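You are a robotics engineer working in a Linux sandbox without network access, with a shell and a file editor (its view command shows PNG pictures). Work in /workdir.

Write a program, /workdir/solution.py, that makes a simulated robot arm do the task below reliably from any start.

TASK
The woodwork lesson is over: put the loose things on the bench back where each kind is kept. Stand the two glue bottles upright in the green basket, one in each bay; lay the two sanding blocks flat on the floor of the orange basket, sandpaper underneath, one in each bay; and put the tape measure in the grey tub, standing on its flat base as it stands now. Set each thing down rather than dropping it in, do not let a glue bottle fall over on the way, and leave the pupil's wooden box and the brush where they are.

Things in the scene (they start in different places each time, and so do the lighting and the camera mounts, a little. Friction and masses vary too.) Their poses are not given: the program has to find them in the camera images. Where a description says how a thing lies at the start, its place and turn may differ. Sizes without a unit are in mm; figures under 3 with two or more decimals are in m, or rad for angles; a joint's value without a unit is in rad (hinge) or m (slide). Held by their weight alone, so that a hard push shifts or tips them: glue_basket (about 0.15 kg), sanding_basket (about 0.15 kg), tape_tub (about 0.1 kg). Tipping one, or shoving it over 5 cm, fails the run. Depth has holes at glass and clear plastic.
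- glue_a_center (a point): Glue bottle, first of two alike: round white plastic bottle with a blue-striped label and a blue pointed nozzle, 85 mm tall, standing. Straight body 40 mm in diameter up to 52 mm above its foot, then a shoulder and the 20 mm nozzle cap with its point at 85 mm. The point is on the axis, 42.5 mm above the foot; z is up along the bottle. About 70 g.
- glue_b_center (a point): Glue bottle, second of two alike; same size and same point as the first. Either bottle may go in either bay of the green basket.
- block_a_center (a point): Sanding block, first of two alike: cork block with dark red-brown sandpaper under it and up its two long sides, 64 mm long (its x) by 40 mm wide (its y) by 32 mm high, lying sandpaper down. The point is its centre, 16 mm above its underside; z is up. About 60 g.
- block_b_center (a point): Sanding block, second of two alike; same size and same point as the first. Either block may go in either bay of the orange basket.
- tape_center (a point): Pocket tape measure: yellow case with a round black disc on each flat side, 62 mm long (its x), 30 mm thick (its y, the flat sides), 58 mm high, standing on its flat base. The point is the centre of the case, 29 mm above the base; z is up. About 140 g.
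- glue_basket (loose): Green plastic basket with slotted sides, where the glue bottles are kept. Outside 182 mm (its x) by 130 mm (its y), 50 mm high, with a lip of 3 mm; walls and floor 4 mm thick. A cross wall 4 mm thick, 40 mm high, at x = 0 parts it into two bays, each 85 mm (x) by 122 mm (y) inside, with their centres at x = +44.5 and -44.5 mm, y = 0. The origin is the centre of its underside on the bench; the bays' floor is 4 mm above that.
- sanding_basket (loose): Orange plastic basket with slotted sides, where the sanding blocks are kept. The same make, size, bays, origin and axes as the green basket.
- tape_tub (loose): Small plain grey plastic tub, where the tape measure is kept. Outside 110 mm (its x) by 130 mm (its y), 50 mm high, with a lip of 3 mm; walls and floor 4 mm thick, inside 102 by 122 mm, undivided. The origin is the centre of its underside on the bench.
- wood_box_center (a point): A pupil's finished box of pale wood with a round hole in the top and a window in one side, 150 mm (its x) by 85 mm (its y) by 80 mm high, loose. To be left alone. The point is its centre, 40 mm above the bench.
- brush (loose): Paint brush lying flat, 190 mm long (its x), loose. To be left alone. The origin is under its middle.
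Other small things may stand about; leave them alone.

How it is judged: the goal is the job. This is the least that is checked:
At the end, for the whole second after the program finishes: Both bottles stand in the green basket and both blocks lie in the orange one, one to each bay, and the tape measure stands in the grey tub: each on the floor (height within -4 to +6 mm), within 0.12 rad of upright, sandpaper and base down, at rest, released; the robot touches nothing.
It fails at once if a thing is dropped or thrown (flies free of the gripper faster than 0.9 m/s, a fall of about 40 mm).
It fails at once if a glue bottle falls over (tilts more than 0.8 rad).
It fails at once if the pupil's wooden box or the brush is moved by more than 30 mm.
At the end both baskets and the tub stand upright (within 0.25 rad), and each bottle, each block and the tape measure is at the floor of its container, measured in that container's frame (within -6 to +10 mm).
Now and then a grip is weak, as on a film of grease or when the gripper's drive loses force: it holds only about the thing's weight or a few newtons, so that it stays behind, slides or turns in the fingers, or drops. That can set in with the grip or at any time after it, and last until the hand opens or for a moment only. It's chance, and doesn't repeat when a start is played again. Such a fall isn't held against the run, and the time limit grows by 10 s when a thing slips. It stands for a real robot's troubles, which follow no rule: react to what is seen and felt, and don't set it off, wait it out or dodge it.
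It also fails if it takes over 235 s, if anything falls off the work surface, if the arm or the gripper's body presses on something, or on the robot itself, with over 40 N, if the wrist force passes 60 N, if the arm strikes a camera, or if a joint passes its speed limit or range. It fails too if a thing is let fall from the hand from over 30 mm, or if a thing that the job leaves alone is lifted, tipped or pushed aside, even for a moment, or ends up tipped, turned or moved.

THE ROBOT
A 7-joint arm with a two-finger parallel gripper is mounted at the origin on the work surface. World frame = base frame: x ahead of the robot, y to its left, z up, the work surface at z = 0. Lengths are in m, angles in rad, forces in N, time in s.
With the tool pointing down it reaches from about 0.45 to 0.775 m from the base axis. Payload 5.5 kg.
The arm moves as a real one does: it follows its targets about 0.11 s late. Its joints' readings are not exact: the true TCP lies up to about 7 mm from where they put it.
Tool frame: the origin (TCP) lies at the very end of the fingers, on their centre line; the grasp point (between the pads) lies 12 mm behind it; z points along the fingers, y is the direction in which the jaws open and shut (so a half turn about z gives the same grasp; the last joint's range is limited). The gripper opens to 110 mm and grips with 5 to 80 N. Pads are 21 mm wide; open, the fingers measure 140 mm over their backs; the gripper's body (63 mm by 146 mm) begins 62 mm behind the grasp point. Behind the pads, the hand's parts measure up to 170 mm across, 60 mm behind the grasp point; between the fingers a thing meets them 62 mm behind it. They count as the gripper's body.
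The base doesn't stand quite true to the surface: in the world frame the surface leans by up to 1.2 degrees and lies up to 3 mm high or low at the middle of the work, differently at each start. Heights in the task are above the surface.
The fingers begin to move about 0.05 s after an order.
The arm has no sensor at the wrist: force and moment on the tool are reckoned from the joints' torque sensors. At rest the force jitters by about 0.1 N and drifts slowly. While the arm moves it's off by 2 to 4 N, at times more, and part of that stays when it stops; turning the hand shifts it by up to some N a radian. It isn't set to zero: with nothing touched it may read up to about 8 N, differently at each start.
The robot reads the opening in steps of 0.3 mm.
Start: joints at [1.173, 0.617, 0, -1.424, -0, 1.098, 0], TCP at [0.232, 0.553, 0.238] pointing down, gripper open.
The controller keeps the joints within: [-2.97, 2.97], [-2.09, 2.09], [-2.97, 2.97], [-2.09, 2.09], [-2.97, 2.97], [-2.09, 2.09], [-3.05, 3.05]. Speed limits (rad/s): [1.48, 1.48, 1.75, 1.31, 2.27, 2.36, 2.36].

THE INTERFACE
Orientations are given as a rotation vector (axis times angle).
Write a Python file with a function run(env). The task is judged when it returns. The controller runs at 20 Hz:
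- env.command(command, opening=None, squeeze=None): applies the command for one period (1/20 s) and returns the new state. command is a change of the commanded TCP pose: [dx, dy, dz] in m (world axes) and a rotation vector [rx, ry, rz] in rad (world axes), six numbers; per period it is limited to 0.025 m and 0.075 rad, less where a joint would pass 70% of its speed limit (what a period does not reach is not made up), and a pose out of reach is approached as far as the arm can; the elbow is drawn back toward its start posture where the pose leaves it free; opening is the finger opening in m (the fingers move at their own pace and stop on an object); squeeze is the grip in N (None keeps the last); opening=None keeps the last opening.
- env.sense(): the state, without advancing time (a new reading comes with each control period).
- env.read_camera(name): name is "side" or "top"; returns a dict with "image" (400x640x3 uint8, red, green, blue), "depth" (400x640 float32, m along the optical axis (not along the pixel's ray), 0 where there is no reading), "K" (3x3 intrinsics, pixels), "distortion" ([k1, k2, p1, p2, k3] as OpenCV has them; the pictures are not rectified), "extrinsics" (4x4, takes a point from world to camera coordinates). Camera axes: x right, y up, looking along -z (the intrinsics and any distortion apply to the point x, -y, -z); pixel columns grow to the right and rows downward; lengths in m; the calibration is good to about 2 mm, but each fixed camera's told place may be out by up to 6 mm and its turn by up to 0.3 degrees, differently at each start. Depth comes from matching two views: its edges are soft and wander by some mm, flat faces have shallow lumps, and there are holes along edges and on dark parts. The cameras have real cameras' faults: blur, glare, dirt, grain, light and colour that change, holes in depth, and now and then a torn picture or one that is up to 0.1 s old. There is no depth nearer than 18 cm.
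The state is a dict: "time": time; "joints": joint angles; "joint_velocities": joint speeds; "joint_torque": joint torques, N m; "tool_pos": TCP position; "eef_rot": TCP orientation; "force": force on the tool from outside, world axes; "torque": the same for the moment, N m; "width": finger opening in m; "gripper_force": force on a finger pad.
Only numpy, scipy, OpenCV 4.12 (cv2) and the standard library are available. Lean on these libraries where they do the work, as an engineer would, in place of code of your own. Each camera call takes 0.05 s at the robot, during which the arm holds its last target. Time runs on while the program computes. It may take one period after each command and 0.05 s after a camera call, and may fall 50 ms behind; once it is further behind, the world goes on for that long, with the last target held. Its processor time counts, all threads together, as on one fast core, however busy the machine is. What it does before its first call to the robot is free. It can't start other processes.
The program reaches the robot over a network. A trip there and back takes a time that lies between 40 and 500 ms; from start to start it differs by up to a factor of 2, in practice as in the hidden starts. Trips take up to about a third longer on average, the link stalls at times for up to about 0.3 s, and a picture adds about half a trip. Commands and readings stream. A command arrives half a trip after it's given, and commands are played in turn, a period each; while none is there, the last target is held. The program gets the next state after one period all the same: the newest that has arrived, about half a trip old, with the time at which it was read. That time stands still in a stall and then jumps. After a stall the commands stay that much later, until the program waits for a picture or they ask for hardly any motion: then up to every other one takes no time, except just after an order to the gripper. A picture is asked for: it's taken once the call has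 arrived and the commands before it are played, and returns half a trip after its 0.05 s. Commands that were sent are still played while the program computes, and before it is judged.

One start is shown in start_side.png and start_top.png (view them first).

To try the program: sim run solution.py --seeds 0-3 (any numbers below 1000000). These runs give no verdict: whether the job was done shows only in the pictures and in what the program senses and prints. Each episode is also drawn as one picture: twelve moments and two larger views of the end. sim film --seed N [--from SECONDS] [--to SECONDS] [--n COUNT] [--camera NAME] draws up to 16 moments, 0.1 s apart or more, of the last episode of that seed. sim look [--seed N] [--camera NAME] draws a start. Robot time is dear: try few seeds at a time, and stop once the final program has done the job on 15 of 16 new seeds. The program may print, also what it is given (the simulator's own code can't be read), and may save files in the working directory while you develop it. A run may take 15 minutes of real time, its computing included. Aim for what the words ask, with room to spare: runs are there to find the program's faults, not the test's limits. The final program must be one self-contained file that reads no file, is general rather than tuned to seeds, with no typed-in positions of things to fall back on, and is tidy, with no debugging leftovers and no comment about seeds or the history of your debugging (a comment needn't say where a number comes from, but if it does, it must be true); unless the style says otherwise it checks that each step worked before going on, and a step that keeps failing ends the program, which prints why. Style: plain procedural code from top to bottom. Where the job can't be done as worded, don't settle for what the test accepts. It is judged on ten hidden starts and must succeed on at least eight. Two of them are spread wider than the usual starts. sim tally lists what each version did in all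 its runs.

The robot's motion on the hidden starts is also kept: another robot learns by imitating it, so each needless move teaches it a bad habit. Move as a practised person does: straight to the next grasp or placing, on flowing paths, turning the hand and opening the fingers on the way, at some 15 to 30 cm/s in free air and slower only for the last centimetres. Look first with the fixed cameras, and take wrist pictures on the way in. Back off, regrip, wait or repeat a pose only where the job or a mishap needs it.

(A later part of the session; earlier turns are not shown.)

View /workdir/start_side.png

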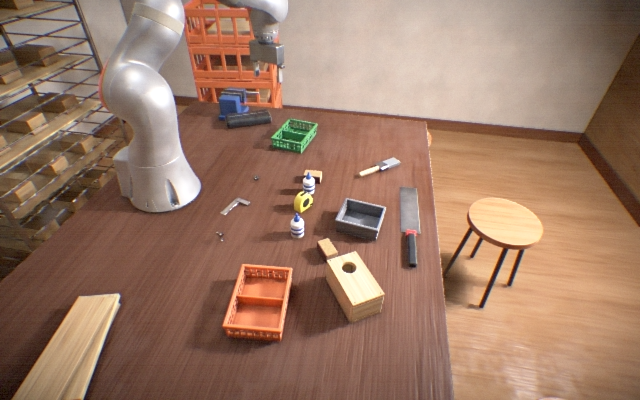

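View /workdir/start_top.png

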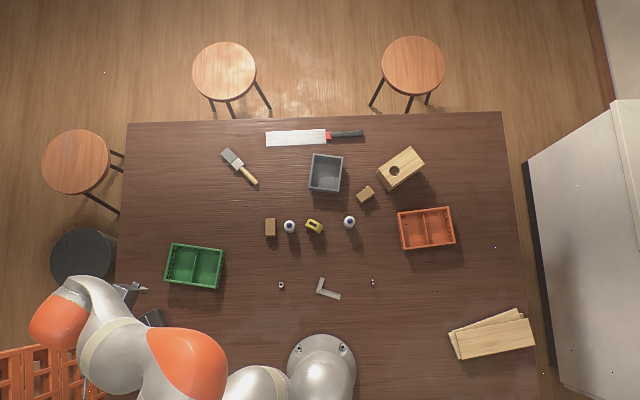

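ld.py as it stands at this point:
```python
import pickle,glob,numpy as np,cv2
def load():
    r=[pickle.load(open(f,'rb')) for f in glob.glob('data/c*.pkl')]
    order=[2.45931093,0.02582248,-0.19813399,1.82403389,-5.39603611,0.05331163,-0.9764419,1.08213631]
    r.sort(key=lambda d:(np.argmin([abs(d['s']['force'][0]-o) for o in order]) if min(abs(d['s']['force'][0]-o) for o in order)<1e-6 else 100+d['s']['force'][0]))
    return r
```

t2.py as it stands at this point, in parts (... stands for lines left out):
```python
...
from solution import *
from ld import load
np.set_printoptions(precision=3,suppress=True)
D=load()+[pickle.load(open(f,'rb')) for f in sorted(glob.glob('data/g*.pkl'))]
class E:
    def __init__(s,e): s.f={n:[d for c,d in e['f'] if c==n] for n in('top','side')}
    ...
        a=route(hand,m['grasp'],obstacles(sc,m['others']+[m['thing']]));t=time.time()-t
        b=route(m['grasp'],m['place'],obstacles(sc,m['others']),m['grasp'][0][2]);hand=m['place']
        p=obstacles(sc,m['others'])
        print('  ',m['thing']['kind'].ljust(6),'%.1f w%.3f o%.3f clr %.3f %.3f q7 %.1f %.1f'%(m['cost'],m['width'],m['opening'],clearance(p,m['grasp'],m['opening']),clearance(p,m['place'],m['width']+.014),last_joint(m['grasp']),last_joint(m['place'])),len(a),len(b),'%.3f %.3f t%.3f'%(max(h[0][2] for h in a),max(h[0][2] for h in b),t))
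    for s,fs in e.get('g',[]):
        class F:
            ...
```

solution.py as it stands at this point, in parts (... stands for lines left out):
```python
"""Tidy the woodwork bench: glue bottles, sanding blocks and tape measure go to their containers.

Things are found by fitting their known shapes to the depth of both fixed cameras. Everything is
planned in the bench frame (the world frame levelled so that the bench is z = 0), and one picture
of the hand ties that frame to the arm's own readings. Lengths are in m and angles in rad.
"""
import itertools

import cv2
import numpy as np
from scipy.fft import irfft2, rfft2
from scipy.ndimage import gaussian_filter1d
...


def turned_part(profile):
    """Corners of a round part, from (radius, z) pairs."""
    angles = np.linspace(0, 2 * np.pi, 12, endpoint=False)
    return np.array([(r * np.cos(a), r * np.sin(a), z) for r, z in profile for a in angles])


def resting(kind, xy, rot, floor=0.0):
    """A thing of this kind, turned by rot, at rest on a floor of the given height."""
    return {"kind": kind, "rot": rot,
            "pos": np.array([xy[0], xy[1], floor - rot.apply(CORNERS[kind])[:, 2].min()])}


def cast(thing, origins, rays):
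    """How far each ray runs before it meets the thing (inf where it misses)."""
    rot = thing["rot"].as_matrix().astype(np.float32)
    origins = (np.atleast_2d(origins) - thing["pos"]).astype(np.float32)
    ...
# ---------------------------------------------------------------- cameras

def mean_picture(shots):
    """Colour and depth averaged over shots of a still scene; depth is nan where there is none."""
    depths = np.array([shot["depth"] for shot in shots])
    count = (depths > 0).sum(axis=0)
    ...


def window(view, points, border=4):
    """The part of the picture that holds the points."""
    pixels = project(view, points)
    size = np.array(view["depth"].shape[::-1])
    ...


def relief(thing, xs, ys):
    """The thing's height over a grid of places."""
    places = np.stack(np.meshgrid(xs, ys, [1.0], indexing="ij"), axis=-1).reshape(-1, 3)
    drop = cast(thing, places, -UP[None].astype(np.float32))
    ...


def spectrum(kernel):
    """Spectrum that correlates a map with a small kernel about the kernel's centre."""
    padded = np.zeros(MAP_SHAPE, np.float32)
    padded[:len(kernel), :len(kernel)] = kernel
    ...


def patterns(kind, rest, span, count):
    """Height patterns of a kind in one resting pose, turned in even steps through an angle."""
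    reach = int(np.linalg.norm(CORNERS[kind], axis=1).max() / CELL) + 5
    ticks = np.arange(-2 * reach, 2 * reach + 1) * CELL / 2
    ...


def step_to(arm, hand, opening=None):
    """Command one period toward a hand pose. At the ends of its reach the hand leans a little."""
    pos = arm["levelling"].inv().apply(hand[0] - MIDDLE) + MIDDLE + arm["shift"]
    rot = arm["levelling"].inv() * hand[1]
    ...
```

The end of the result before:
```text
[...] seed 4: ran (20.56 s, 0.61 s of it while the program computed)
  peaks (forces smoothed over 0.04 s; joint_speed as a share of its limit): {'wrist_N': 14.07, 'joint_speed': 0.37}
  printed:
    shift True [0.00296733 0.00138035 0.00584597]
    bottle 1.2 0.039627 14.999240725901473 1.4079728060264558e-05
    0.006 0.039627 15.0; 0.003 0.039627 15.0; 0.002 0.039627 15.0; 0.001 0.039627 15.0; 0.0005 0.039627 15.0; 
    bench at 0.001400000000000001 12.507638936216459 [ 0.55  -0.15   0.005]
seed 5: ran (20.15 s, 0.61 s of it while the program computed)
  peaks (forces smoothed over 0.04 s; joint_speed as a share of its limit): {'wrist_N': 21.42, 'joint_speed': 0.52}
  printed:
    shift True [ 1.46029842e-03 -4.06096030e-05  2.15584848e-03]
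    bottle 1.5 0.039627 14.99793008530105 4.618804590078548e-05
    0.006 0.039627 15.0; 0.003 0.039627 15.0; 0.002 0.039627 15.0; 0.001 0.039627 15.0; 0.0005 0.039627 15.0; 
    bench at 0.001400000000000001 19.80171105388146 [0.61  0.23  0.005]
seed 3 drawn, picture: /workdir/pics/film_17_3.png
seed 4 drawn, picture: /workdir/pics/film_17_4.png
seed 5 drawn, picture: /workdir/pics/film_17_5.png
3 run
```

```bash
cd /workdir; cat > solution.py <<'E'
"""Tidy the woodwork bench: glue bottles, sanding blocks and tape measure go to their containers.

Things are found by fitting their known shapes to the depth of both fixed cameras. All planning is
done in the bench frame (the world frame, levelled so that the bench is z = 0), and one picture of
the hand ties that frame to the arm's own readings. A thing that slips is looked for again, stood up
if it has fallen over, and taken anew.

A thing is a dict of kind, pos and rot; a hand pose is a pair (fingertip position, rotation).
Lengths are in m, angles in rad.
"""
import itertools

import cv2
import numpy as np
from scipy.fft import irfft2, rfft2
from scipy.ndimage import gaussian_filter1d
from scipy.optimize import approx_fprime, least_squares
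from scipy.spatial import ConvexHull, KDTree
from scipy.spatial.distance import cdist
from scipy.spatial.transform import Rotation, Slerp

cv2.setNumThreads(1)

UP = np.array([0.0, 0.0, 1.0])
UPRIGHT = Rotation.identity()
FINGERS_DOWN = Rotation.from_rotvec([np.pi, 0, 0])

# Seeing
MIDDLE = np.array([0.55, 0.0, 0.0])     # the bench frame is levelled about this point
CELL = 0.004                            # the height map's cell size, first cell and number of cells
MAP_CORNER = np.array([0.10, -0.72])
MAP_SHAPE = (216, 360)
OVERHEAD = 0.115                        # what is seen higher than this isn't one of the things

# The arm and the hand
SHOULDER = np.array([0.0, 0.0, 0.36])
UPPER_ARM, FOREARM = 0.42, 0.40
REACH = (0.421, 0.795)                  # distances from shoulder to wrist joint that are used
WRIST = 0.284                           # from the fingertips back to the wrist joint
PALM = 0.072                            # from the fingertips back to the hand's body
PAD = 0.012                             # from the fingertips back to the grasp point
# The hand as the camera sees it: a box (centre, half size) under a round flange (distances behind
# the fingertips, radii). Measured from depth pictures and by touching the bench.
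HAND_BOX = ((0, 0, -0.1117), (0.025, 0.073, 0.036))
FLANGE = ((0.142, 0.152, 0.162, 0.172, 0.182, 0.192, 0.202, 0.222),
          (0.000, 0.030, 0.037, 0.0435, 0.0485, 0.051, 0.053, 0.055))

# Handling
FLOOR = 0.004                           # a container's floor above the bench
TIP_HEIGHTS = {"bottle": (0.027,), "block": (0.012, 0.017), "tape": (0.020,)}   # best first
RELEASE_GAP = 0.007                     # how far each finger backs off from a thing it lets go
FIRM, GENTLE = 15.0, 7.0                # squeeze in N, for carrying and for setting down
PERIOD = 0.05                           # s
CRUISE = 0.28                           # m/s
ACCELERATION = 0.8                      # m/s^2
MAX_LOOKS = 9


class GiveUp(Exception):
    """The job can't go on."""


# ---------------------------------------------------------------- shapes

def cuboid(size, centre=(0, 0, 0)):
    return np.array(list(itertools.product((-0.5, 0.5), repeat=3))) * size + centre


def round_part(profile):
    """Corners of a round part, from (radius, z) pairs."""
    angles = np.linspace(0, 2 * np.pi, 12, endpoint=False)
    return np.array([(r * np.cos(a), r * np.sin(a), z) for r, z in profile for a in angles])


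def open_tray(length, width):
    """Floor and walls of a container; a wall is taken to be as thick as its lip."""
    parts = [cuboid((length, width, FLOOR), (0, 0, FLOOR / 2))]
    for side in (-1, 1):
        parts.append(cuboid((0.007, width + 0.006, 0.05), (side * (length - 0.001) / 2, 0, 0.025)))
        parts.append(cuboid((length + 0.006, 0.007, 0.05), (0, side * (width - 0.001) / 2, 0.025)))
    return parts


def tape_case():
    outline = [(0.031 * np.cos(a), 0.029 * np.sin(a)) for a in np.linspace(0, np.pi, 9)]
    outline += [(-0.031, -0.029), (0.031, -0.029)]
    return np.array([(x, y, z) for x, z in outline for y in (-0.015, 0.015)])


# Each shape is a list of convex parts.
PARTS = {
    "box": [cuboid((0.150, 0.085, 0.080))],
    "basket": open_tray(0.182, 0.130) + [cuboid((0.004, 0.130, 0.04), (0, 0, 0.02))],
    "tub": open_tray(0.110, 0.130),
    "bottle": [round_part([(0.020, -0.0425), (0.020, 0.0095), (0.011, 0.020)]),
               round_part([(0.010, 0.018), (0.009, 0.029), (0.002, 0.0425)])],
    "tape": [tape_case()],
    "block": [cuboid((0.064, 0.040, 0.032))],
}
CORNERS = {kind: np.vstack(parts) for kind, parts in PARTS.items()}
FACES = {kind: [np.unique(ConvexHull(part).equations.round(7), axis=0).astype(np.float32) for part in parts]
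         for kind, parts in PARTS.items()}


def about_z(angle):
    return Rotation.from_rotvec(np.multiply.outer(angle, UP))


def heading(vector):
    return np.arctan2(vector[..., 1], vector[..., 0])


def resting(kind, xy, rot, floor=0.0):
    """A thing of this kind, turned by rot, at rest on a floor of the given height."""
    return {"kind": kind, "rot": rot,
            "pos": np.array([xy[0], xy[1], floor - rot.apply(CORNERS[kind])[:, 2].min()])}


def corners(thing):
    return thing["rot"].apply(CORNERS[thing["kind"]]) + thing["pos"]


def underside(thing):
    return corners(thing)[:, 2].min()


def is_upright(thing):
    return thing["rot"].apply(UP)[2] > 0.9


def without(things, thing):
    return [other for other in things if other is not thing]


def cast(thing, origins, rays):
    """How far each ray runs before it meets the thing (inf where it misses)."""
    rot = thing["rot"].as_matrix().astype(np.float32)
    origins = (np.atleast_2d(origins) - thing["pos"]).astype(np.float32)
    nearest = np.inf
    for faces in FACES[thing["kind"]]:
        normals = faces[:, :3] @ rot.T
        slope = normals @ rays.reshape(-1, 3).T + 1e-9
        reach = -(normals @ origins.T + faces[:, 3:]) / slope
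        enter = np.where(slope < 0, reach, -np.inf).max(axis=0)
        leave = np.where(slope > 0, reach, np.inf).min(axis=0)
        nearest = np.minimum(nearest, np.where(enter < leave, enter, np.inf))
    return nearest


def relief(thing, xs, ys):
    """The thing's height over a grid of places."""
    places = np.stack(np.meshgrid(xs, ys, [1.0], indexing="ij"), axis=-1).reshape(-1, 3)
    drop = cast(thing, places, -UP.astype(np.float32))
    return np.maximum(1 - drop, 0).reshape(len(xs), len(ys)).astype(np.float32)


def skyline(thing):
    """Points spread over the thing's upper surface."""
    low, high = corners(thing).min(axis=0), corners(thing).max(axis=0)
    xs, ys = np.arange(low[0], high[0], 0.003), np.arange(low[1], high[1], 0.003)
    points = np.dstack([*np.meshgrid(xs, ys, indexing="ij"), relief(thing, xs, ys)]).reshape(-1, 3)
    return points[points[:, 2] > 2 * FLOOR]


# ---------------------------------------------------------------- cameras

def mean_picture(shots):
    """Colour and depth averaged over shots of a still scene; depth is nan where there is none."""
    depths = np.array([shot["depth"] for shot in shots])
    count = (depths > 0).sum(axis=0)
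    depth = np.where(count > 0, depths.sum(axis=0) / np.maximum(count, 1), np.nan)
    return {"image": np.mean([shot["image"] for shot in shots], axis=0, dtype=np.float32),
            "depth": depth.astype(np.float32)}


def cloud(view, area=np.s_[:, :]):
    return view["origin"] + view["rays"][area] * view["depth"][area][..., None]


def move_view(view, rot, shift):
    """Turn the view about the middle of the bench, then shift it."""
    view["origin"] = rot.apply(view["origin"] - MIDDLE) + MIDDLE + shift
    view["rays"] = view["rays"] @ rot.as_matrix().T.astype(np.float32)
    view["rot"] = rot * view["rot"]
    view["levelling"] = rot * view["levelling"]


def levelled_view(shots):
    """A camera's picture and its rays, in a frame where the bench that it sees is z = 0."""
    view = mean_picture(shots)
    view["K"], view["distortion"] = np.array(shots[0]["K"]), np.array(shots[0]["distortion"])
    to_world = np.linalg.inv(shots[0]["extrinsics"])
    rot = Rotation.from_matrix(to_world[:3, :3] * (1, -1, -1))
    rows, cols = view["depth"].shape
    pixels = np.dstack(np.meshgrid(np.arange(cols), np.arange(rows))).astype(np.float32)
    flat = cv2.undistortPoints(pixels.reshape(-1, 1, 2), view["K"], view["distortion"])
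    rays = cv2.convertPointsToHomogeneous(flat).reshape(rows, cols, 3)
    view.update(origin=to_world[:3, 3], rot=rot, levelling=UPRIGHT,
                rays=rays @ rot.as_matrix().T.astype(np.float32))

    points = cloud(view, np.s_[::2, ::2]).reshape(-1, 3) - MIDDLE
    points = points[(np.abs(points) < (0.28, 0.55, 0.03)).all(axis=1)]
    design = np.column_stack([points[:, :2], np.ones(len(points))])
    on_bench = np.ones(len(points), bool)
    for band in (0.012, 0.008, 0.005, 0.004, 0.004):
        plane = np.linalg.lstsq(design[on_bench], points[on_bench, 2], rcond=None)[0]
        on_bench = np.abs(points[:, 2] - design @ plane) < band
    move_view(view, Rotation.from_rotvec([-plane[1], plane[0], 0]), -plane[2] * UP)
    return view


def window(view, points, border=4):
    """The part of the picture that holds the points."""
    local = view["rot"].inv().apply(points - view["origin"])
    pixels = cv2.projectPoints(local, np.zeros(3), np.zeros(3), view["K"], view["distortion"])[0][:, 0]
    size = np.array(view["depth"].shape[::-1])
    low = np.clip(pixels.min(axis=0) - border, 0, size - 2).astype(int)
    high = np.clip(pixels.max(axis=0) + border + 2, low + 2, size).astype(int)
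    return np.s_[low[1]:high[1], low[0]:high[0]]


def backdrop(view, thing, others):
    """The view round a thing, with the depth that the bench and the others would give there."""
    area = window(view, corners(thing))
    rays = cv2.resize(view["rays"][area], None, fx=2, fy=2)
    depth = (-view["origin"][2] / rays[..., 2]).astype(np.float32)
    for other in others:
        if all(a.start < b.stop and b.start < a.stop for a, b in zip(area, window(view, corners(other), 0))):
            depth = np.minimum(depth, cast(other, view["origin"], rays).reshape(depth.shape))
    return {"origin": view["origin"], "rays": rays, "expected": depth, "fall": view["rays"][area][..., 2],
            "seen": np.where(cloud(view, area)[..., 2] < OVERHEAD, view["depth"][area], np.nan)}


def height_error(patch, thing=None):
    """How much higher each pixel is seen than the backdrop and the thing explain (0 where unknown)."""
    depth = patch["expected"]
    if thing is not None:
        depth = np.minimum(depth, cast(thing, patch["origin"], patch["rays"]).reshape(depth.shape))
    soft = cv2.GaussianBlur(cv2.resize(depth, None, fx=0.5, fy=0.5, interpolation=cv2.INTER_AREA), (0, 0), 1)
    return np.nan_to_num((patch["seen"] - soft) * patch["fall"]).ravel()


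def refine(patches, thing):
    """Slide and turn a thing until it would give the depth that was seen. Returns it and the misfit."""
    radius = np.linalg.norm(CORNERS[thing["kind"]][:, :2], axis=1).max()

    def moved(step):
        return dict(thing, pos=thing["pos"] + (step[0], step[1], 0), rot=about_z(step[2] / radius) * thing["rot"])

    def error(step):
        return np.concatenate([height_error(patch, moved(step)) for patch in patches])

    def slope(step):
        return (approx_fprime(step, error, 0.0015) + approx_fprime(step, error, -0.0015)) / 2

    fit = least_squares(error, np.zeros(3), slope, loss="soft_l1", f_scale=0.005, x_scale=0.005,
                        ftol=0.003, max_nfev=7)
    return moved(fit.x), fit.cost


def refine_all(view, things):
    return [refine([backdrop(view, thing, without(things, thing))], thing)[0] for thing in things]


def surface_colours(view, thing):
    """Colours of the pixels that show the thing, and the points that they show, in its own frame."""
    area = window(view, corners(thing), 0)
    rays = view["rays"][area].reshape(-1, 3)
    depth = cast(thing, view["origin"], rays)
    shows = np.abs(depth - view["depth"][area].ravel()) < 0.02
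    points = (view["origin"] + rays[shows] * depth[shows, None] - thing["pos"]) @ thing["rot"].as_matrix()
    return view["image"][area].reshape(-1, 3)[shows], points


# ---------------------------------------------------------------- finding things

def height_map(view):
    """Heights over the bench; -1 where the view shows nothing."""
    points = cloud(view).reshape(-1, 3)
    points = points[(points[:, 2] > -0.02) & (points[:, 2] < 0.16)]
    cells = np.rint((points[:, :2] - MAP_CORNER) / CELL).astype(int)
    inside = ((cells >= 0) & (cells < MAP_SHAPE)).all(axis=1)
    heights = np.full(MAP_SHAPE, -1, np.float32)
    np.maximum.at(heights, tuple(cells[inside].T), points[inside, 2].astype(np.float32).clip(0))
    return np.where(heights >= 0, heights, cv2.dilate(heights, np.ones((3, 3))))


def spectrum(kernel):
    """Spectrum that correlates a map with a small kernel about the kernel's centre."""
    padded = np.zeros(MAP_SHAPE, np.float32)
    padded[:len(kernel), :len(kernel)] = kernel
    return rfft2(np.roll(padded, -(len(kernel) // 2), axis=(0, 1))).conj()


def patterns(kind, count, span=np.pi, rest=UPRIGHT):
    """Height patterns of a kind in one resting pose, turned in even steps through an angle."""
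    reach = int(np.linalg.norm(CORNERS[kind], axis=1).max() / CELL) + 5
    ticks = np.arange(-2 * reach, 2 * reach + 1) * CELL / 2
    found = []
    for rot in about_z(np.linspace(0, span, count, endpoint=False)) * rest:
        fine = cv2.dilate(relief(resting(kind, (0, 0), rot), ticks, ticks), np.ones((3, 3)))
        pattern = cv2.GaussianBlur(fine, (0, 0), 1.5)[::2, ::2]
        mask = cv2.dilate((pattern > 0.015).astype(np.float32), np.ones((3, 3)))
        found.append({"kind": kind, "rot": rot, "energy": (mask * pattern ** 2).sum(), "mask": spectrum(mask),
                      "height": spectrum(mask * pattern), "square": spectrum(mask * pattern ** 2)})
    return found


ON_SIDE, ON_END = Rotation.from_euler("x", np.pi / 2), Rotation.from_euler("y", np.pi / 2)
STANDING_PATTERNS = (patterns("box", 18) + patterns("basket", 36) + patterns("tub", 24)
                     + patterns("bottle", 1) + patterns("tape", 12) + patterns("block", 12))
FALLEN_PATTERNS = (patterns("bottle", 20, 2 * np.pi, ON_SIDE) + patterns("tape", 16, 2 * np.pi, ON_SIDE)
                   + patterns("block", 10, np.pi, ON_SIDE) + patterns("block", 6, np.pi, ON_END))


def best_match(heights, free, choices):
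    """The thing whose pattern fits the free cells best, and its misfit (1 on bare bench)."""
    ones, linear, square = (rfft2(free * heights ** power) for power in range(3))
    best, least = None, np.inf
    for pattern in choices:
        # Squared height difference; the share of the pattern that is hidden counts as 70% wrong.
        total = square * pattern["mask"] - 2 * linear * pattern["height"] + 0.3 * ones * pattern["square"]
        misfit = irfft2(total) / pattern["energy"] + 0.7
        cell = np.unravel_index(misfit.argmin(), MAP_SHAPE)
        if misfit[cell] < least:
            least = misfit[cell]
            best = resting(pattern["kind"], MAP_CORNER + CELL * np.array(cell), pattern["rot"])
    return best, least


def match_things(heights, choices):
    """Rough poses of all things, the large ones first, and the cells that none of them explains."""
    free = (heights >= 0).astype(np.float32)
    xs, ys = (corner + CELL * np.arange(count) for corner, count in zip(MAP_CORNER, MAP_SHAPE))
    things = []
    for wanted in (["box"], ["basket", "basket"], ["tub"], ["bottle", "bottle", "tape", "block", "block"]):
        while wanted:
            thing, misfit = best_match(heights, free, [choice for choice in choices if choice["kind"] in wanted])
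            if misfit > 0.55:
                raise GiveUp(f"can't find the {wanted[0]}")
            wanted.remove(thing["kind"])
            if any(relief(tray, thing["pos"][:1], thing["pos"][1:2]).any() for tray in things[1:4]):
                thing["pos"] += FLOOR * UP
            things.append(thing)
            rows, cols = np.abs(xs - thing["pos"][0]) < 0.13, np.abs(ys - thing["pos"][1]) < 0.13
            free[np.ix_(rows, cols)] *= cv2.dilate(relief(thing, xs[rows], ys[cols]), np.ones((5, 5))) < 0.012
    return things, free


def cork_on_top(views, block):
    """Above 0 if the colours say that the block is this way round, with the sandpaper underneath."""
    score = 0.0
    for view in views:
        colours, points = surface_colours(view, block)
        bench = np.median(view["image"][window(view, corners(block), 40)], axis=(0, 1))
        greenness = (colours[:, 1] + 1) / (colours[:, 0] + 1) * bench[0] / bench[1]
        face = np.sign(points[:, 2]) * (np.abs(points[:, 2]) > 0.0159)
        score += (face * np.sign(greenness - 0.72)).sum()
    return score


def tell_way_up(views, thing, others):
    """Choose among the poses of a thing that look much alike in the height map."""
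    if thing["kind"] == "block":
        flipped = dict(thing, rot=thing["rot"] * Rotation.from_euler("x", np.pi))
        return thing if cork_on_top(views, thing) >= 0 else flipped
    if is_upright(thing):
        return thing
    patches = [backdrop(view, thing, others) for view in views]
    turns = about_z(np.arange(0, 4, 1 if thing["kind"] == "tape" else 2) * np.pi / 2)
    fits = [refine(patches, dict(thing, rot=turn * thing["rot"])) for turn in turns]
    return min(fits, key=lambda fit: fit[1])[0]


def survey(env, after_mishap):
    """Look with both cameras: the containers, the loose things and whatever else is in the way."""
    top = levelled_view([env.read_camera("top") for _ in range(3)])
    side = levelled_view([env.read_camera("side") for _ in range(2)])
    heights = height_map(top)
    heights = np.where(heights >= 0, heights, height_map(side))
    things, free = match_things(heights, STANDING_PATTERNS + (FALLEN_PATTERNS if after_mishap else []))
    things = refine_all(top, things)

    # Bring the side camera into the top camera's frame, then average what the two see.
    from_side = refine_all(side, things)
    here, there = ((np.array([thing["pos"] for thing in group]) - MIDDLE) * (1, 1, 0)
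                   for group in (things, from_side))
    agree = np.linalg.norm(here - there - np.median(here - there, axis=0), axis=1) < 0.008
    centred = (points[agree] - points[agree].mean(axis=0) for points in (here, there))
    turn = about_z(Rotation.align_vectors(*centred)[0].as_rotvec()[2])
    gaps = here - turn.apply(there)
    shift = gaps[agree].mean(axis=0)
    move_view(side, turn, shift)
    for i in np.flatnonzero(agree):
        things[i]["pos"] -= (gaps[i] - shift) / 2
        things[i]["rot"] = Rotation.concatenate([things[i]["rot"], turn * from_side[i]["rot"]]).mean()

    fixed, loose = things[:4], things[4:]
    if after_mishap:
        loose = [tell_way_up((top, side), thing, without(things, thing)) for thing in loose]
    orange, green = sorted(fixed[1:3], key=lambda basket: surface_colours(top, basket)[0].mean(axis=0) @ (-1, 1, 0))
    rest = cv2.medianBlur(heights * cv2.erode(free, np.ones((3, 3))), 3)
    cells = np.argwhere(rest > 0.011)
    clutter = np.column_stack([MAP_CORNER + CELL * cells, rest[tuple(cells.T)]])
    return {"side": side, "levelling": Rotation.concatenate([top["levelling"], side["levelling"]]).mean(),
            "fixed": fixed, "loose": loose, "home": {"bottle": green, "block": orange, "tape": fixed[3]},
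            "obstacles": np.vstack([clutter] + [skyline(thing) for thing in fixed])}


def side_view(env, scene):
    return dict(scene["side"], **mean_picture([env.read_camera("side")]))


def look_for(view, thing, others):
    """Is a thing about where it's expected? Returns "seen", "hidden" or "gone", and the best fit."""
    patch = backdrop(view, thing, others)
    bare = height_error(patch)
    if (bare - height_error(patch, thing) > 0.008).sum() < 25:
        return "hidden", thing
    fitted = refine([patch], thing)[0]
    left = height_error(patch, fitted)
    shows = bare - left > 0.008
    explained = np.abs(left[shows]).sum() < 0.25 * (bare - left)[shows].sum()
    return "seen" if explained and np.linalg.norm(fitted["pos"] - thing["pos"]) < 0.02 else "gone", fitted


def recheck(env, scene, doubts):
    """Bring the loose things up to date from one side picture. False if that leaves one unaccounted for.

    doubts are the places where a thing that wasn't felt to be set down may be.
    """
    view = side_view(env, scene)
    for doubt in doubts:
        verdict, fitted = look_for(view, doubt, scene["fixed"] + scene["loose"])
        if verdict == "seen":
            scene["loose"] = scene["loose"] + [fitted]
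            break
    else:
        if doubts:
            return False
    for i, thing in enumerate(scene["loose"]):
        verdict, fitted = look_for(view, thing, scene["fixed"] + without(scene["loose"], thing))
        if verdict == "gone":
            return False
        if np.linalg.norm(fitted["pos"] - thing["pos"]) > 0.006:
            scene["loose"][i] = fitted
    return True


# ---------------------------------------------------------------- choosing moves
# Costs are in about seconds.

def obstacles(scene, loose):
    return np.vstack([scene["obstacles"]] + [skyline(thing) for thing in loose])


def around(points, pos, radius):
    return points[np.hypot(*(points[:, :2] - pos[:2]).T) < radius]


def box_distance(excess):
    """Signed distance from a box, given by how much each point exceeds it along each axis."""
    return np.linalg.norm(np.maximum(excess, 0), axis=0) + np.minimum(np.max(excess, axis=0), 0)


def is_tilted(hand):
    return hand[1].as_matrix()[2, 2] > -0.95


def clearance(points, hand, opening):
    """Least distance from the fingers, the hand's body and the wrist to what stands under the points."""
    if is_tilted(hand):
        points = np.vstack([points * (1, 1, share) for share in (1, 0.75, 0.5, 0.25)])
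    x, y, z = ((points - hand[0]) @ hand[1].as_matrix()).T
    x, y = np.abs(x), np.abs(y)
    parts = ([x - 0.0105, np.abs(y - opening / 2 - 0.0075) - 0.0075, z],
             [x - 0.0315, y - 0.085, z + PALM],
             [np.hypot(x, y) - 0.07, z + 0.16])
    return min(box_distance(part).min(initial=1) for part in parts)


def tightness(gap):
    return (max(0.011 - gap, 0) / 0.004) ** 2


def posture(pos, rot):
    """For hand poses: the distance from shoulder to wrist, and about where joints 1, 4, 5, 6 and 7 stand."""
    wrist = pos - WRIST * rot.apply(UP) - SHOULDER
    span = np.linalg.norm(wrist, axis=1)
    used = span.clip(*REACH)
    elbow = np.arccos((used ** 2 - UPPER_ARM ** 2 - FOREARM ** 2) / (2 * UPPER_ARM * FOREARM))
    pitch = np.arccos(wrist[:, 2] / span) + np.arcsin(UPPER_ARM * np.sin(elbow) / used)
    forearm = Rotation.from_euler("ZY", np.column_stack([heading(wrist), pitch]))
    return span, np.vstack([heading(wrist), -elbow, (forearm.inv() * rot).as_euler("ZYZ").T])


def turning_costs(start, goals):
    """Cost of turning the hand to each goal the short way; inf where the arm can't."""
    pos, rots = zip(start, *goals)
    rots = Rotation.concatenate(rots)
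    span, (base, _, roll, bend, last) = posture(np.array(pos), rots)
    jaws = heading(rots.apply([0, 1, 0]))
    turn = (jaws - jaws[0] + np.pi) % (2 * np.pi) - np.pi
    unwinds = np.abs(base - base[0] - turn - (last - last[0])) > np.pi
    slack = np.where(rots.apply(UP)[:, 2] < -0.95, 0.04, -0.02)
    possible = (~unwinds & (np.abs(span - np.mean(REACH)) < np.ptp(REACH) / 2 + slack) & (np.abs(roll) < 1.7)
                & (bend > 0.25) & (bend < 1.9) & (np.abs(last) < 2.7))
    cost = 0.4 * np.maximum(np.abs(turn), np.abs(last - last[0])) + 0.1 * np.abs(last) + np.abs(roll) / bend
    return np.where(possible, cost, np.inf)[1:]


def bays(scene, kind):
    home = scene["home"][kind]
    return [home["pos"] + home["rot"].apply([x, 0, 0]) for x in ((0,) if kind == "tape" else (-0.0445, 0.0445))]


def bay_of(scene, thing):
    """Index of the bay of its own container that the thing is in, or None."""
    for index, bay in enumerate(bays(scene, thing["kind"])):
        offset = np.abs(scene["home"][thing["kind"]]["rot"].inv().apply(thing["pos"] - bay))
        if offset[0] < 0.04 and offset[1] < 0.055:
            return index
    return None


def unfinished(scene, loose):
    """The things that don't yet stand upright in a bay of their own."""
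    taken, left = set(), []
    for thing in loose:
        bay = (thing["kind"], bay_of(scene, thing))
        if bay[1] is None or bay in taken or not is_upright(thing):
            left.append(thing)
        else:
            taken.add(bay)
    return left


def jaw_lines(thing):
    """Level directions along which the jaws can shut on the thing, each with its width."""
    if thing["kind"] == "bottle":
        if is_upright(thing):
            return [(line, 0.040) for line in about_z(np.radians(np.arange(0, 360, 10))).apply([1, 0, 0])]
        return [(sign * thing["rot"].apply([1, 0, 0]), 0.040) for sign in (1, -1)]
    sizes = np.ptp(CORNERS[thing["kind"]], axis=0)
    return [(sign * line, size) for line, size in zip(thing["rot"].as_matrix().T, sizes)
            if abs(line[2]) < 0.5 for sign in (1, -1)]


def hand_across(line):
    """Rotation of a hand that points down, with its jaws along the line."""
    return about_z(heading(line) + np.pi / 2) * FINGERS_DOWN


def grasps_from_above(thing):
    heights = TIP_HEIGHTS[thing["kind"]] if is_upright(thing) else (0.012,)
    broadside = 4.0 if thing["kind"] == "tape" else 1.5
    return [{"grasp": (np.append(thing["pos"][:2], underside(thing) + height), hand_across(line)),
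             "width": width, "cost": rank + broadside * (width > 0.05)}
            for line, width in jaw_lines(thing) for rank, height in enumerate(heights)]


def carried(hand, thing, goal):
    """Where the hand that holds a thing is once the thing is at the goal."""
    turn = goal["rot"] * thing["rot"].inv()
    return goal["pos"] + turn.apply(hand[0] - thing["pos"]), turn * hand[1]


def cheapest(thing, grasps, goals, points, hand):
    """The best pairing of a grasp and a goal pose for a thing, with the hand coming from a pose."""
    near = around(points, thing["pos"], 0.22 if is_tilted(grasps[0]["grasp"]) else 0.12)
    for option, cost in zip(grasps, turning_costs(hand, [option["grasp"] for option in grasps])):
        room, option["opening"] = min(
            (tightness(gap) + tightness(clearance(near, option["grasp"], option["width"] + 2 * gap)),
             option["width"] + 2 * gap) for gap in (0.012, 0.009, 0.006))
        option["cost"] += cost + room + 2 * np.linalg.norm(thing["pos"] - hand[0])
    best = {"cost": np.inf}
    for option in sorted(grasps, key=lambda option: option["cost"])[:6]:
        places = [carried(option["grasp"], thing, goal) for goal in goals]
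        costs = option["cost"] + turning_costs(option["grasp"], places)
        for goal, place, cost in zip(goals, places, costs):
            cost += 2 * np.linalg.norm(goal["pos"] - thing["pos"]) * is_tilted(place)
            if cost < best["cost"]:
                near = around(points, place[0], 0.22 if is_tilted(place) else 0.12)
                cost += tightness(clearance(near, place, option["width"] + 2 * RELEASE_GAP))
            if cost < best["cost"]:
                best = dict(option, thing=thing, place=place, goal=goal, cost=cost)
    return best


def stowing_move(scene, thing, others, hand):
    """Take a standing thing to a free bay; the farther bay is filled first."""
    kind = thing["kind"]
    taken = [bay_of(scene, other) for other in others if other["kind"] == kind]
    bay = max((bay for index, bay in enumerate(bays(scene, kind)) if index not in taken),
              key=lambda bay: np.linalg.norm(bay - thing["pos"]))
    turns = about_z(np.radians(np.arange(0, 360, 10 if kind == "bottle" else 90)))
    goals = [resting(kind, bay, turn * scene["home"][kind]["rot"], FLOOR) for turn in turns]
    return cheapest(thing, grasps_from_above(thing), goals, obstacles(scene, others), hand)


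def on_free_bench(kind, rot, points):
    """Poses for a thing, turned every way about the vertical, at the roomiest places within easy reach."""
    spots = np.vstack([about_z(np.linspace(-0.9, 0.9, 37)).apply([r, 0, 0]) for r in (0.48, 0.52, 0.56, 0.6)])
    room = KDTree(points[:, :2]).query(spots[:, :2])[0].clip(max=0.12) - 0.02 * np.abs(heading(spots))
    goals = []
    for _ in range(3):
        spot = spots[room.argmax()]
        goals += [resting(kind, spot, turn * rot) for turn in about_z(np.radians(np.arange(0, 360, 20)))]
        room[np.linalg.norm(spots - spot, axis=1) < 0.04] = -1
    return goals


def quarter_turn_move(thing, points, hand):
    """Turn a fallen thing a quarter toward upright: the hand takes it leaning one way, and leaves it leaning the other."""
    best = {"cost": np.inf}
    for line, width in jaw_lines(thing):
        quarter = Rotation.from_rotvec(line * np.pi / 2)
        if (quarter * thing["rot"]).apply(UP)[2] < thing["rot"].apply(UP)[2] + 0.5:
            continue
        goals = on_free_bench(thing["kind"], quarter * thing["rot"], points)
        # The pads are kept far enough from both the old and the new underside for the fingertips to clear the bench.
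        rise = max(0.024 - (thing["pos"][2] - underside(thing)), 0)
        pads = thing["pos"] + rise * UP + (min(max(goals[0]["pos"][2] - 0.009, 0.024), 0.034)
                                           - goals[0]["pos"][2]) * quarter.inv().apply(UP)
        rots = [Rotation.from_rotvec(-line * np.pi / 4) * hand_across(sign * line) for sign in (1, -1)]
        grasps = [{"grasp": (pads + PAD * rot.apply(UP), rot), "width": width, "cost": 10 * width} for rot in rots]
        best = min(best, cheapest(thing, grasps, goals, points, hand), key=lambda move: move["cost"])
    return best


def righting_move(scene, thing, others, hand):
    """Turn a fallen thing where it lies or, if the hand can't lean there, first lay it where it can."""
    points = obstacles(scene, others)
    move = quarter_turn_move(thing, points, hand)
    if move["cost"] < 9:
        return move
    goals = on_free_bench(thing["kind"], thing["rot"], points)[:18]
    goals = [goal for goal in goals
             if quarter_turn_move(goal, points, (goal["pos"], hand_across(about_z(np.pi / 2).apply(goal["pos"]))))["cost"] < 6]
    return cheapest(thing, grasps_from_above(thing), goals, points, hand) if goals else move


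def plan(scene, hand):
    """Moves for what is left to do, near and easy things first. Ends after a move that rights a thing."""
    loose, moves = scene["loose"], []
    while left := unfinished(scene, loose):
        choices = [(stowing_move if is_upright(thing) else righting_move)(scene, thing, without(loose, thing), hand)
                   for thing in left]
        move = min(choices, key=lambda move: move["cost"])
        if move["cost"] > 18:
            if moves:
                break
            raise GiveUp(f"there is no safe way to take the {left[0]['kind']}")
        moves.append(move)
        if not is_upright(move["thing"]):
            break
        loose, hand = without(loose, move["thing"]) + [move["goal"]], move["place"]
    return moves


# ---------------------------------------------------------------- paths

def rounded(first, corner, last):
    t = np.linspace(0, 1, 30)[:, None]
    return (1 - t) ** 2 * first + 2 * t * (1 - t) * corner + t ** 2 * last


def arch(start, goal, points, hang, spread, lift):
    """Way between two places: straight up clear of the points, over in a low arch, straight down.

    The fingers and their load reach hang below the fingertips and spread to the sides.
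    The way goes straight up at least to the height lift.
    """
    length = max(np.linalg.norm((goal - start)[:2]), 1e-6)
    share = np.linspace(0, 1, 40)

    def swing_wide(way):
        """Keep a way out of the ring round the base that the arm can't reach."""
        least = min(0.44, np.hypot(*start[:2]), np.hypot(*goal[:2]))
        scale = np.maximum(least / np.hypot(*way[:, :2].T), 1)
        return way * np.column_stack([scale, scale, np.ones(len(way))])

    track = swing_wide(np.linspace(start, goal, len(share)))
    points = around(points, (start + goal) / 2, length / 2 + 0.2)
    distance = cdist(track[:, :2], points[:, :2])
    tops = np.where(distance < spread, points[:, 2] + hang, np.where(distance < 0.1, points[:, 2] - PALM, 0))
    needed = np.maximum(tops.max(axis=1, initial=0), hang + FLOOR) + 0.014
    clear = [max(needed[share * length <= 0.03].max(), lift), needed[(1 - share) * length <= 0.03].max()]
    legs = [np.append(end[:2], max(end[2], z)) for end, z in zip((start, goal), clear)]
    for rise in np.arange(min(0.035, length / 3), 0.2, 0.005):
        first, last = (np.append(leg[:2], max(leg[2], z + rise)) for leg, z in zip(legs, clear))
        reach = (last - first) * min(0.5, 0.09 / length)
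        over = np.vstack([rounded(legs[0], first, first + reach), np.linspace(first + reach, last - reach, 30),
                          rounded(last - reach, last, legs[1])])
        done = np.linalg.norm((over - start)[:, :2], axis=1) / length
        if (over[:, 2] > np.interp(done, share, needed) - 1e-4).all():
            break
    return np.vstack([start, swing_wide(over), goal])


def route(start, goal, points, hang=0.0, lift=0.0, landing=0.02):
    """Hand poses from start to goal, one per period, slowing to the landing speed at the end.

    The hand turns on the arch, and the pace is held well within what the joints can do.
    """
    spread = 0.13 if is_tilted(start) or is_tilted(goal) else 0.062
    way = arch(start[0], goal[0], points, hang, spread, lift)
    along = np.append(0, np.cumsum(np.linalg.norm(np.diff(way, axis=0), axis=1) + 1e-9))
    steps, step = np.linspace(0, along[-1], max(int(along[-1] / 0.002), 20), retstep=True)
    pos = np.column_stack([np.interp(steps, along, column) for column in way.T])
    pos[8:-8] = gaussian_filter1d(pos, 2, axis=0)[8:-8]
    turned = gaussian_filter1d(np.interp(steps, along[[1, -2]], (0, 1)), 4, mode="nearest")
    turned = (turned - turned[0]) / (turned[-1] - turned[0])
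    turning = Slerp((0, 1), Rotation.concatenate([start[1], goal[1]]))

    angles = np.vstack([np.unwrap(posture(pos, turning(turned.clip(0, 1)))[1]),
                        turned * (goal[1] * start[1].inv()).magnitude()])
    rates = np.array([[0.8, 0.7, 1.2, 1.2, 1.35, 1.25]]).T
    curvature = np.linalg.norm(np.gradient(np.gradient(pos, axis=0), axis=0), axis=1) / step ** 2
    speed = np.vstack([rates * step / (np.abs(np.gradient(angles, axis=1)) + 1e-9),
                       np.sqrt(1.3 / (curvature + 1e-9)), landing + 5 * (steps[-1] - steps)]).min(axis=0)
    speed = np.append(0, speed[1:].clip(max=CRUISE))
    gain = 2 * ACCELERATION * steps
    speed = np.sqrt(np.minimum(np.minimum.accumulate(speed ** 2 - gain) + gain,
                               np.minimum.accumulate((speed ** 2 + gain)[::-1])[::-1] - gain).clip(0))
    times = np.append(0, np.cumsum(2 * step / (speed[1:] + speed[:-1])))
    ticks = np.linspace(0, times[-1], int(times[-1] / PERIOD) + 2)[1:]
    return list(zip(np.column_stack([np.interp(ticks, times, column) for column in pos.T]),
                    turning(np.interp(ticks, times, turned).clip(0, 1))))


# ---------------------------------------------------------------- moving the arm
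# arm["aim"] is the wanted hand pose and arm["sent"] the commanded one, both in the arm's own frame.

def hand_pose(arm):
    pos, rot = arm["aim"]
    return arm["levelling"].apply(pos - MIDDLE - arm["shift"]) + MIDDLE, arm["levelling"] * rot


def step_to(arm, hand, opening=None, squeeze=None):
    """Command one period toward a hand pose. At the ends of its reach the hand leans a little."""
    pos = arm["levelling"].inv().apply(hand[0] - MIDDLE) + MIDDLE + arm["shift"]
    rot = arm["levelling"].inv() * hand[1]
    arm["aim"] = (pos, rot)
    span = np.linalg.norm(pos - WRIST * rot.apply(UP) - SHOULDER)
    sideways = np.cross(UP, pos) / np.hypot(*pos[:2])
    rot = Rotation.from_rotvec(sideways * (np.clip(span, *REACH) - span) / WRIST) * rot
    change = np.append(pos - arm["sent"][0], (rot * arm["sent"][1].inv()).as_rotvec())
    arm["sent"] = (pos, rot)
    return arm["env"].command(change, opening=opening, squeeze=squeeze)


def hold(arm, periods, opening=None, squeeze=None):
    return [step_to(arm, hand_pose(arm), opening, squeeze) for _ in range(periods)][-1]


def travel(arm, goal, points, opening=None):
    """Move the empty hand; the fingers go to the opening once they are clear of where they were."""
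    start = hand_pose(arm)
    path = route(start, goal, points)
    highest = np.argmax([pos[2] for pos, _ in path])
    for index, hand in enumerate(path):
        clear = index >= highest or np.linalg.norm((hand[0] - start[0])[:2]) > 0.005
        step_to(arm, hand, opening if clear else None)


def rise_clear(arm):
    pos, rot = hand_pose(arm)
    if pos[2] < OVERHEAD + 0.02:
        travel(arm, (np.append(pos[:2], OVERHEAD + 0.03), rot), np.zeros((0, 3)))


def locate_hand(arm, scene):
    """Find the hand in a side picture, and so correct the shift between the bench frame and the arm's."""
    hold(arm, 4)
    pos, rot = hand_pose(arm)

    def distance(offset, points):
        local = points - offset
        flange = np.hypot(*local[:, :2].T) - np.interp(-local[:, 2], *FLANGE)
        return np.minimum(box_distance((np.abs(local - HAND_BOX[0]) - HAND_BOX[1]).T), flange)

    for _ in range(3):
        view = side_view(arm["env"], scene)
        area = window(view, pos + rot.apply(cuboid((0.16, 0.2, 0.17), (0, 0, -0.15))))
        solid = cv2.erode(np.isfinite(view["depth"][area]).astype(np.uint8), np.ones((3, 3))) > 0
        points = (cloud(view, area)[solid] - pos) @ rot.as_matrix()
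        points = points[(np.abs(points - (0, 0, -0.15)) < (0.08, 0.1, 0.068)).all(axis=1)]
        if len(points) < 200:
            continue
        fit = least_squares(distance, np.zeros(3), loss="soft_l1", f_scale=0.004, x_scale=0.01, args=(points,))
        fit = least_squares(distance, fit.x, loss="cauchy", f_scale=0.002, x_scale=0.01, args=(points,))
        if np.median(np.abs(fit.fun)) < 0.003 and np.linalg.norm(fit.x) < 0.03:
            arm["shift"] = arm["shift"] - arm["levelling"].inv().apply(rot.apply(fit.x))
            return
    raise GiveUp("can't find the hand in the side camera's picture")


def grip(arm, move):
    """Shut the fingers on the thing. Returns the width held, or None if the grip isn't a good one."""
    for opening in np.arange(move["opening"] - 0.004, move["width"], -0.006):
        hold(arm, 1, opening, FIRM)
    before = None
    for _ in range(35):
        state = hold(arm, 1, move["width"] - 0.006, FIRM)
        if before is not None and state["time"] > before["time"] and abs(state["width"] - before["width"]) < 0.0005:
            if state["gripper_force"] > FIRM / 2 and abs(state["width"] - move["width"]) < 0.005:
                arm["sent"] = (state["tool_pos"], Rotation.from_rotvec(state["eef_rot"]))
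                return min(state["width"], move["width"])
        before = state
    return None


def carry(arm, move, points, width):
    """Bring the held thing to its goal and lower it until it's felt to stand. Returns "placed", "unsure" or "lost"."""
    tip, rot = move["place"]
    hang = tip[2] - underside(move["goal"]) + 0.03 * is_tilted(move["place"])
    # The fingers only just overlap the thing: should it slide out, they don't shut above it.
    opening = width - 0.0015
    # They also rise straight above its top, so that it isn't knocked over if it stays behind.
    path = route(hand_pose(arm), (tip - 0.0015 * UP, rot), points, hang,
                 lift=corners(move["thing"])[:, 2].max() + 0.006, landing=0.012)

    def slipped(state):
        return state["gripper_force"] < 0.3 and state["width"] < width - 0.0008

    states = []
    for index, hand in enumerate(path):
        landing = index > len(path) / 2 and np.linalg.norm(hand[0] - tip) < 0.012
        states.append(step_to(arm, hand, opening, GENTLE if landing else FIRM))
        if slipped(states[-1]):
            drift = (hand[0] - path[max(index - 1, 0)][0]) * (1, 1, 0)
            for share in (0.8, 0.6, 0.4, 0.2):
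                step_to(arm, (hand_pose(arm)[0] + share * drift, hand[1]))
            return "lost"

    # Pressing makes the thing slide in the gentle grip, which bounds the force.
    hanging = np.median([state["force"][2] for state in states[-12:]])
    for depth in (0.0015, 0.003, 0.0045):
        for _ in range(30):
            state = step_to(arm, (tip - depth * UP, rot))
            gap = state["tool_pos"][2] - arm["sent"][0][2]
            if slipped(state):
                return "unsure"
            if state["force"][2] > hanging + 5 and gap < 0.008:
                return "placed"
            if gap < 0.0002:
                break
    return "unsure"


def carry_out(arm, scene, move):
    """Make one move. Returns the places where the thing may be if it wasn't felt to be set down."""
    thing = move["thing"]
    travel(arm, move["grasp"], obstacles(scene, scene["loose"]), move["opening"])
    scene["loose"] = without(scene["loose"], thing)
    width = grip(arm, move)
    if width is None:
        print(f"no good grip on the {thing['kind']}")
        hold(arm, 5, move["opening"])
        return [thing]
    outcome = carry(arm, move, obstacles(scene, scene["loose"]), width)
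    hold(arm, 3, move["width"] + 2 * RELEASE_GAP, FIRM)
    if outcome != "placed":
        print(f"the {thing['kind']} " + ("slipped out" if outcome == "lost" else "wasn't felt to touch down"))
        return [thing, move["goal"]]
    scene["loose"] = scene["loose"] + [move["goal"]]
    return []


def tidy_bench(env):
    state = env.sense()
    start = (state["tool_pos"], Rotation.from_rotvec(state["eef_rot"]))
    scene = survey(env, after_mishap=False)
    arm = {"env": env, "aim": start, "sent": start, "levelling": scene["levelling"], "shift": np.zeros(3)}
    lookout = hand_pose(arm)[0]
    moves = plan(scene, hand_pose(arm))

    # On the way in to the first thing, see where the hand really is.
    if moves:
        tip, rot = moves[0]["grasp"]
        points = obstacles(scene, scene["loose"])
        travel(arm, (np.append(tip[:2], around(points, tip, 0.08)[:, 2].max() + 0.035), rot), points,
               moves[0]["opening"])
        locate_hand(arm, scene)

    for _ in range(MAX_LOOKS):
        doubts = []
        for move in moves:
            if doubts := carry_out(arm, scene, move):
                break
        rise_clear(arm)
        if not recheck(env, scene, doubts):
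            # Swing the arm out of the top camera's way and look over the whole bench.
            pos, rot = hand_pose(arm)
            jaws = about_z(heading(lookout) - heading(pos)).apply(rot.apply([0, 1, 0]))
            travel(arm, (lookout, hand_across(jaws)), obstacles(scene, scene["loose"]))
            scene = survey(env, after_mishap=True)
        moves = plan(scene, hand_pose(arm))
        if not moves:
            return
    raise GiveUp(f"the {moves[0]['thing']['kind']} still isn't in its place after {MAX_LOOKS} rounds")


def run(env):
    try:
        tidy_bench(env)
        print("everything is put away")
    except GiveUp as reason:
        print(f"stopped: {reason}")
E
cat > t2.py <<'E'
import time,pickle,glob,sys
from solution import *
from ld import load
np.set_printoptions(precision=3,suppress=True)
D=load()+[pickle.load(open(f,'rb')) for f in sorted(glob.glob('data/g*.pkl'))]
class E:
    def __init__(s,e): s.f={n:[d for c,d in e['f'] if c==n] for n in('top','side')}
    def read_camera(s,n): return s.f[n].pop(0)
if __name__=='__main__':
 for e in D:
    t=time.time();sc=survey(E(e),False);t1=time.time()
    hand=(e['s']['tool_pos'],Rotation.from_rotvec(e['s']['eef_rot']))
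    mv=plan(sc,hand);t2=time.time();s2=survey(E(e),True);print('T %.2f %.2f %.2f'%(t1-t,t2-t1,time.time()-t2),[is_upright(t) for t in s2['loose']])
    for m in mv:
        a=route(hand,m['grasp'],obstacles(sc,sc['loose']))
        sc['loose']=without(sc['loose'],m['thing']);p=obstacles(sc,sc['loose']);sc['loose'].append(m['goal'])
        b=route(m['grasp'],m['place'],p,m['grasp'][0][2]);hand=m['place']
        print('  ',m['thing']['kind'].ljust(6),'%.1f w%.3f o%.3f clr %.3f %.3f'%(m['cost'],m['width'],m['opening'],clearance(p,m['grasp'],m['opening']),clearance(p,m['place'],m['width']+.014)),len(a),len(b),posture(hand[0][None],Rotation.concatenate([hand[1]]))[1].ravel())
E
OPENBLAS_NUM_THREADS=1 python3 t2.py
```

```text
T 0.67 0.09 0.69 [np.True_, np.True_, np.True_, np.True_, np.True_]
   bottle 1.9 w0.040 o0.064 clr 0.073 0.010 66 45 [-0.002 -1.208  0.     0.883 -0.778]
   bottle 0.6 w0.040 o0.064 clr 0.013 0.015 39 36 [-0.135 -1.251  0.     0.86  -1.054]
   block  1.5 w0.040 o0.064 clr 0.030 0.019 41 52 [-0.708 -1.48   0.     0.709  0.775]
   block  2.2 w0.040 o0.064 clr 0.027 0.019 60 53 [-0.593 -1.685  0.     0.591  0.89 ]
   tape   2.0 w0.030 o0.054 clr 0.146 0.022 56 44 [ 0.734 -1.157  0.     0.9    2.493]
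T 0.58 0.10 0.63 [np.True_, np.True_, np.True_, np.True_, np.True_]
   bottle 1.9 w0.040 o0.064 clr 0.020 0.012 56 65 [-0.81  -1.502  0.     0.722  0.022]
   bottle 0.5 w0.040 o0.064 clr 0.017 0.014 40 32 [-0.717 -1.744  0.     0.585  0.158]
   block  1.4 w0.040 o0.064 clr 0.068 0.019 41 44 [ 0.047 -1.218  0.     0.855  1.659]
   tape   1.6 w0.030 o0.054 clr 0.050 0.015 46 53 [ 0.833 -1.528  0.     0.696  0.822]
   block  3.6 w0.040 o0.064 clr 0.025 0.007 51 38 [-0.086 -1.229  0.     0.857  1.526]
T 0.59 0.10 0.63 [np.True_, np.True_, np.True_, np.True_, np.True_]
   bottle 1.8 w0.040 o0.064 clr 0.012 0.013 63 47 [ 0.602 -1.658  0.     0.634 -0.258]
   tape   1.3 w0.030 o0.054 clr 0.034 0.014 43 38 [ 0.167 -1.175  0.     0.891  0.307]
   bottle 1.1 w0.040 o0.064 clr 0.027 0.010 43 50 [ 0.471 -1.837  0.     0.53  -0.329]
   block  1.5 w0.040 o0.064 clr 0.073 0.019 38 49 [-0.733 -1.72  -0.     0.57  -2.127]
   block  2.5 w0.040 o0.064 clr 0.039 0.010 37 33 [-0.578 -1.85   0.     0.502 -1.973]
T 0.56 0.09 0.61 [np.True_, np.True_, np.True_, np.True_, np.True_]
   bottle 1.7 w0.040 o0.064 clr 0.038 0.013 43 80 [-0.693 -0.939  0.     1.027  0.326]
   bottle 0.9 w0.040 o0.064 clr 0.054 0.013 49 37 [-0.595 -1.207  0.     0.884  0.389]
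   tape   1.8 w0.030 o0.054 clr 0.044 0.014 51 49 [ 0.648 -1.605  0.     0.652  0.625]
   block  1.5 w0.040 o0.064 clr 0.090 0.019 40 47 [-0.081 -1.041  0.     0.952  1.618]
   block  0.9 w0.040 o0.064 clr 0.028 0.019 37 40 [ 0.043 -0.992 -0.     0.978  1.742]
T 0.57 0.07 0.62 [np.True_, np.True_, np.True_, np.True_, np.True_]
   bottle 1.1 w0.040 o0.064 clr 0.046 0.016 47 44 [ 0.556 -1.134  0.     0.923 -0.375]
   bottle 1.7 w0.040 o0.064 clr 0.050 0.013 68 57 [ 0.452 -1.371  0.     0.795 -0.373]
   tape   1.6 w0.030 o0.054 clr 0.029 0.025 51 39 [-0.055 -1.346 -0.     0.797 -1.623]
   block  1.1 w0.040 o0.064 clr 0.053 0.019 38 57 [-0.735 -1.089 -0.     0.926 -2.169]
   block  2.5 w0.040 o0.064 clr 0.029 0.019 63 59 [-0.622 -1.289 -0.     0.816 -2.057]
T 0.49 0.09 0.54 [np.True_, np.True_, np.True_, np.True_, np.True_]
   bottle 1.5 w0.040 o0.064 clr 0.050 0.010 51 36 [ 0.017 -1.55   0.     0.695 -0.792]
   bottle 0.7 w0.040 o0.064 clr 0.022 0.013 37 44 [ 0.165 -1.493  0.     0.727 -0.785]
   block  1.5 w0.040 o0.064 clr 0.017 0.019 43 60 [ 0.703 -1.551  0.     0.668 -0.676]
   tape   2.1 w0.030 o0.048 clr 0.009 0.024 47 48 [-0.548 -1.557  0.     0.679 -2.007]
   block  2.2 w0.040 o0.064 clr 0.054 0.019 50 45 [ 0.595 -1.77   0.     0.54  -0.784]
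T 0.57 0.09 0.63 [np.True_, np.True_, np.True_, np.True_, np.True_]
   bottle 1.4 w0.040 o0.064 clr 0.102 0.012 45 57 [-0.202 -1.108  0.     0.937 -1.185]
   bottle 1.0 w0.040 o0.064 clr 0.069 0.016 48 37 [-0.073 -1.141  0.     0.919 -1.129]
   tape   1.0 w0.030 o0.054 clr 0.062 0.014 43 44 [-0.474 -1.643  0.     0.63  -0.614]
   block  2.2 w0.040 o0.064 clr 0.039 0.010 36 58 [ 0.775 -1.217  0.     0.864 -0.744]
   block  2.3 w0.040 o0.064 clr 0.117 0.019 56 50 [ 0.676 -1.46   0.     0.721 -0.843]
T 0.49 0.09 0.56 [np.True_, np.True_, np.True_, np.True_, np.True_]
   bottle 1.9 w0.040 o0.064 clr 0.051 0.014 61 38 [-0.19  -1.116  0.     0.933 -1.174]
   bottle 0.9 w0.040 o0.064 clr 0.015 0.018 45 45 [-0.062 -1.123  0.     0.929 -1.36 ]
   block  1.3 w0.040 o0.064 clr 0.067 0.019 47 40 [-0.608 -1.478 -0.     0.71  -2.316]
   tape   2.2 w0.030 o0.054 clr 0.009 0.024 60 41 [ 0.755 -1.281  0.     0.833 -0.728]
   block  2.0 w0.040 o0.064 clr 0.112 0.019 46 48 [-0.488 -1.671  0.     0.599  0.946]
T 0.48 0.10 0.52 [np.True_, np.True_, np.True_, np.True_, np.True_]
   bottle 1.5 w0.040 o0.064 clr 0.053 0.015 53 42 [ 0.539 -1.32   0.     0.822 -0.663]
   block  1.6 w0.040 o0.064 clr 0.032 0.011 54 40 [ 0.06  -1.349 -0.     0.783 -1.467]
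   bottle 1.2 w0.040 o0.064 clr 0.011 0.019 44 56 [ 0.407 -1.44  -0.     0.756 -0.923]
   block  2.0 w0.040 o0.064 clr 0.063 0.019 54 37 [-0.08  -1.36  -0.     0.777 -1.607]
   tape   2.4 w0.030 o0.048 clr 0.007 0.024 33 54 [-0.765 -1.626 -0.     0.64  -2.247]
T 0.56 0.12 0.63 [np.True_, np.True_, np.True_, np.True_, np.True_]
   tape   1.8 w0.030 o0.054 clr 0.034 0.014 54 34 [ 0.488 -1.512  0.     0.704  0.625]
   bottle 0.9 w0.040 o0.064 clr 0.028 0.012 42 39 [-0.14  -0.959  0.     1.017  0.774]
   bottle 0.8 w0.040 o0.064 clr 0.027 0.013 54 49 [-0.018 -1.041  0.     0.973  0.927]
   block  0.7 w0.040 o0.064 clr 0.042 0.019 41 46 [-0.711 -1.662  0.     0.604  0.693]
   block  1.5 w0.040 o0.064 clr 0.030 0.019 39 40 [-0.593 -1.867  0.     0.481  0.81 ]
T 0.58 0.14 0.63 [np.True_, np.True_, np.True_, np.True_, np.True_]
   tape   1.8 w0.030 o0.054 clr 0.045 0.014 54 33 [ 0.554 -1.231  0.     0.86   0.633]
   block  1.2 w0.040 o0.064 clr 0.035 0.019 36 59 [-0.501 -1.458  0.     0.722  0.937]
   bottle 0.8 w0.040 o0.064 clr 0.026 0.011 41 40 [ 0.058 -1.105  0.     0.939  1.181]
   bottle 0.8 w0.040 o0.064 clr 0.038 0.012 51 44 [-0.07  -1.16   0.     0.909  1.089]
   block  1.4 w0.040 o0.064 clr 0.082 0.019 43 40 [-0.372 -1.626  0.     0.626  1.065]
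```

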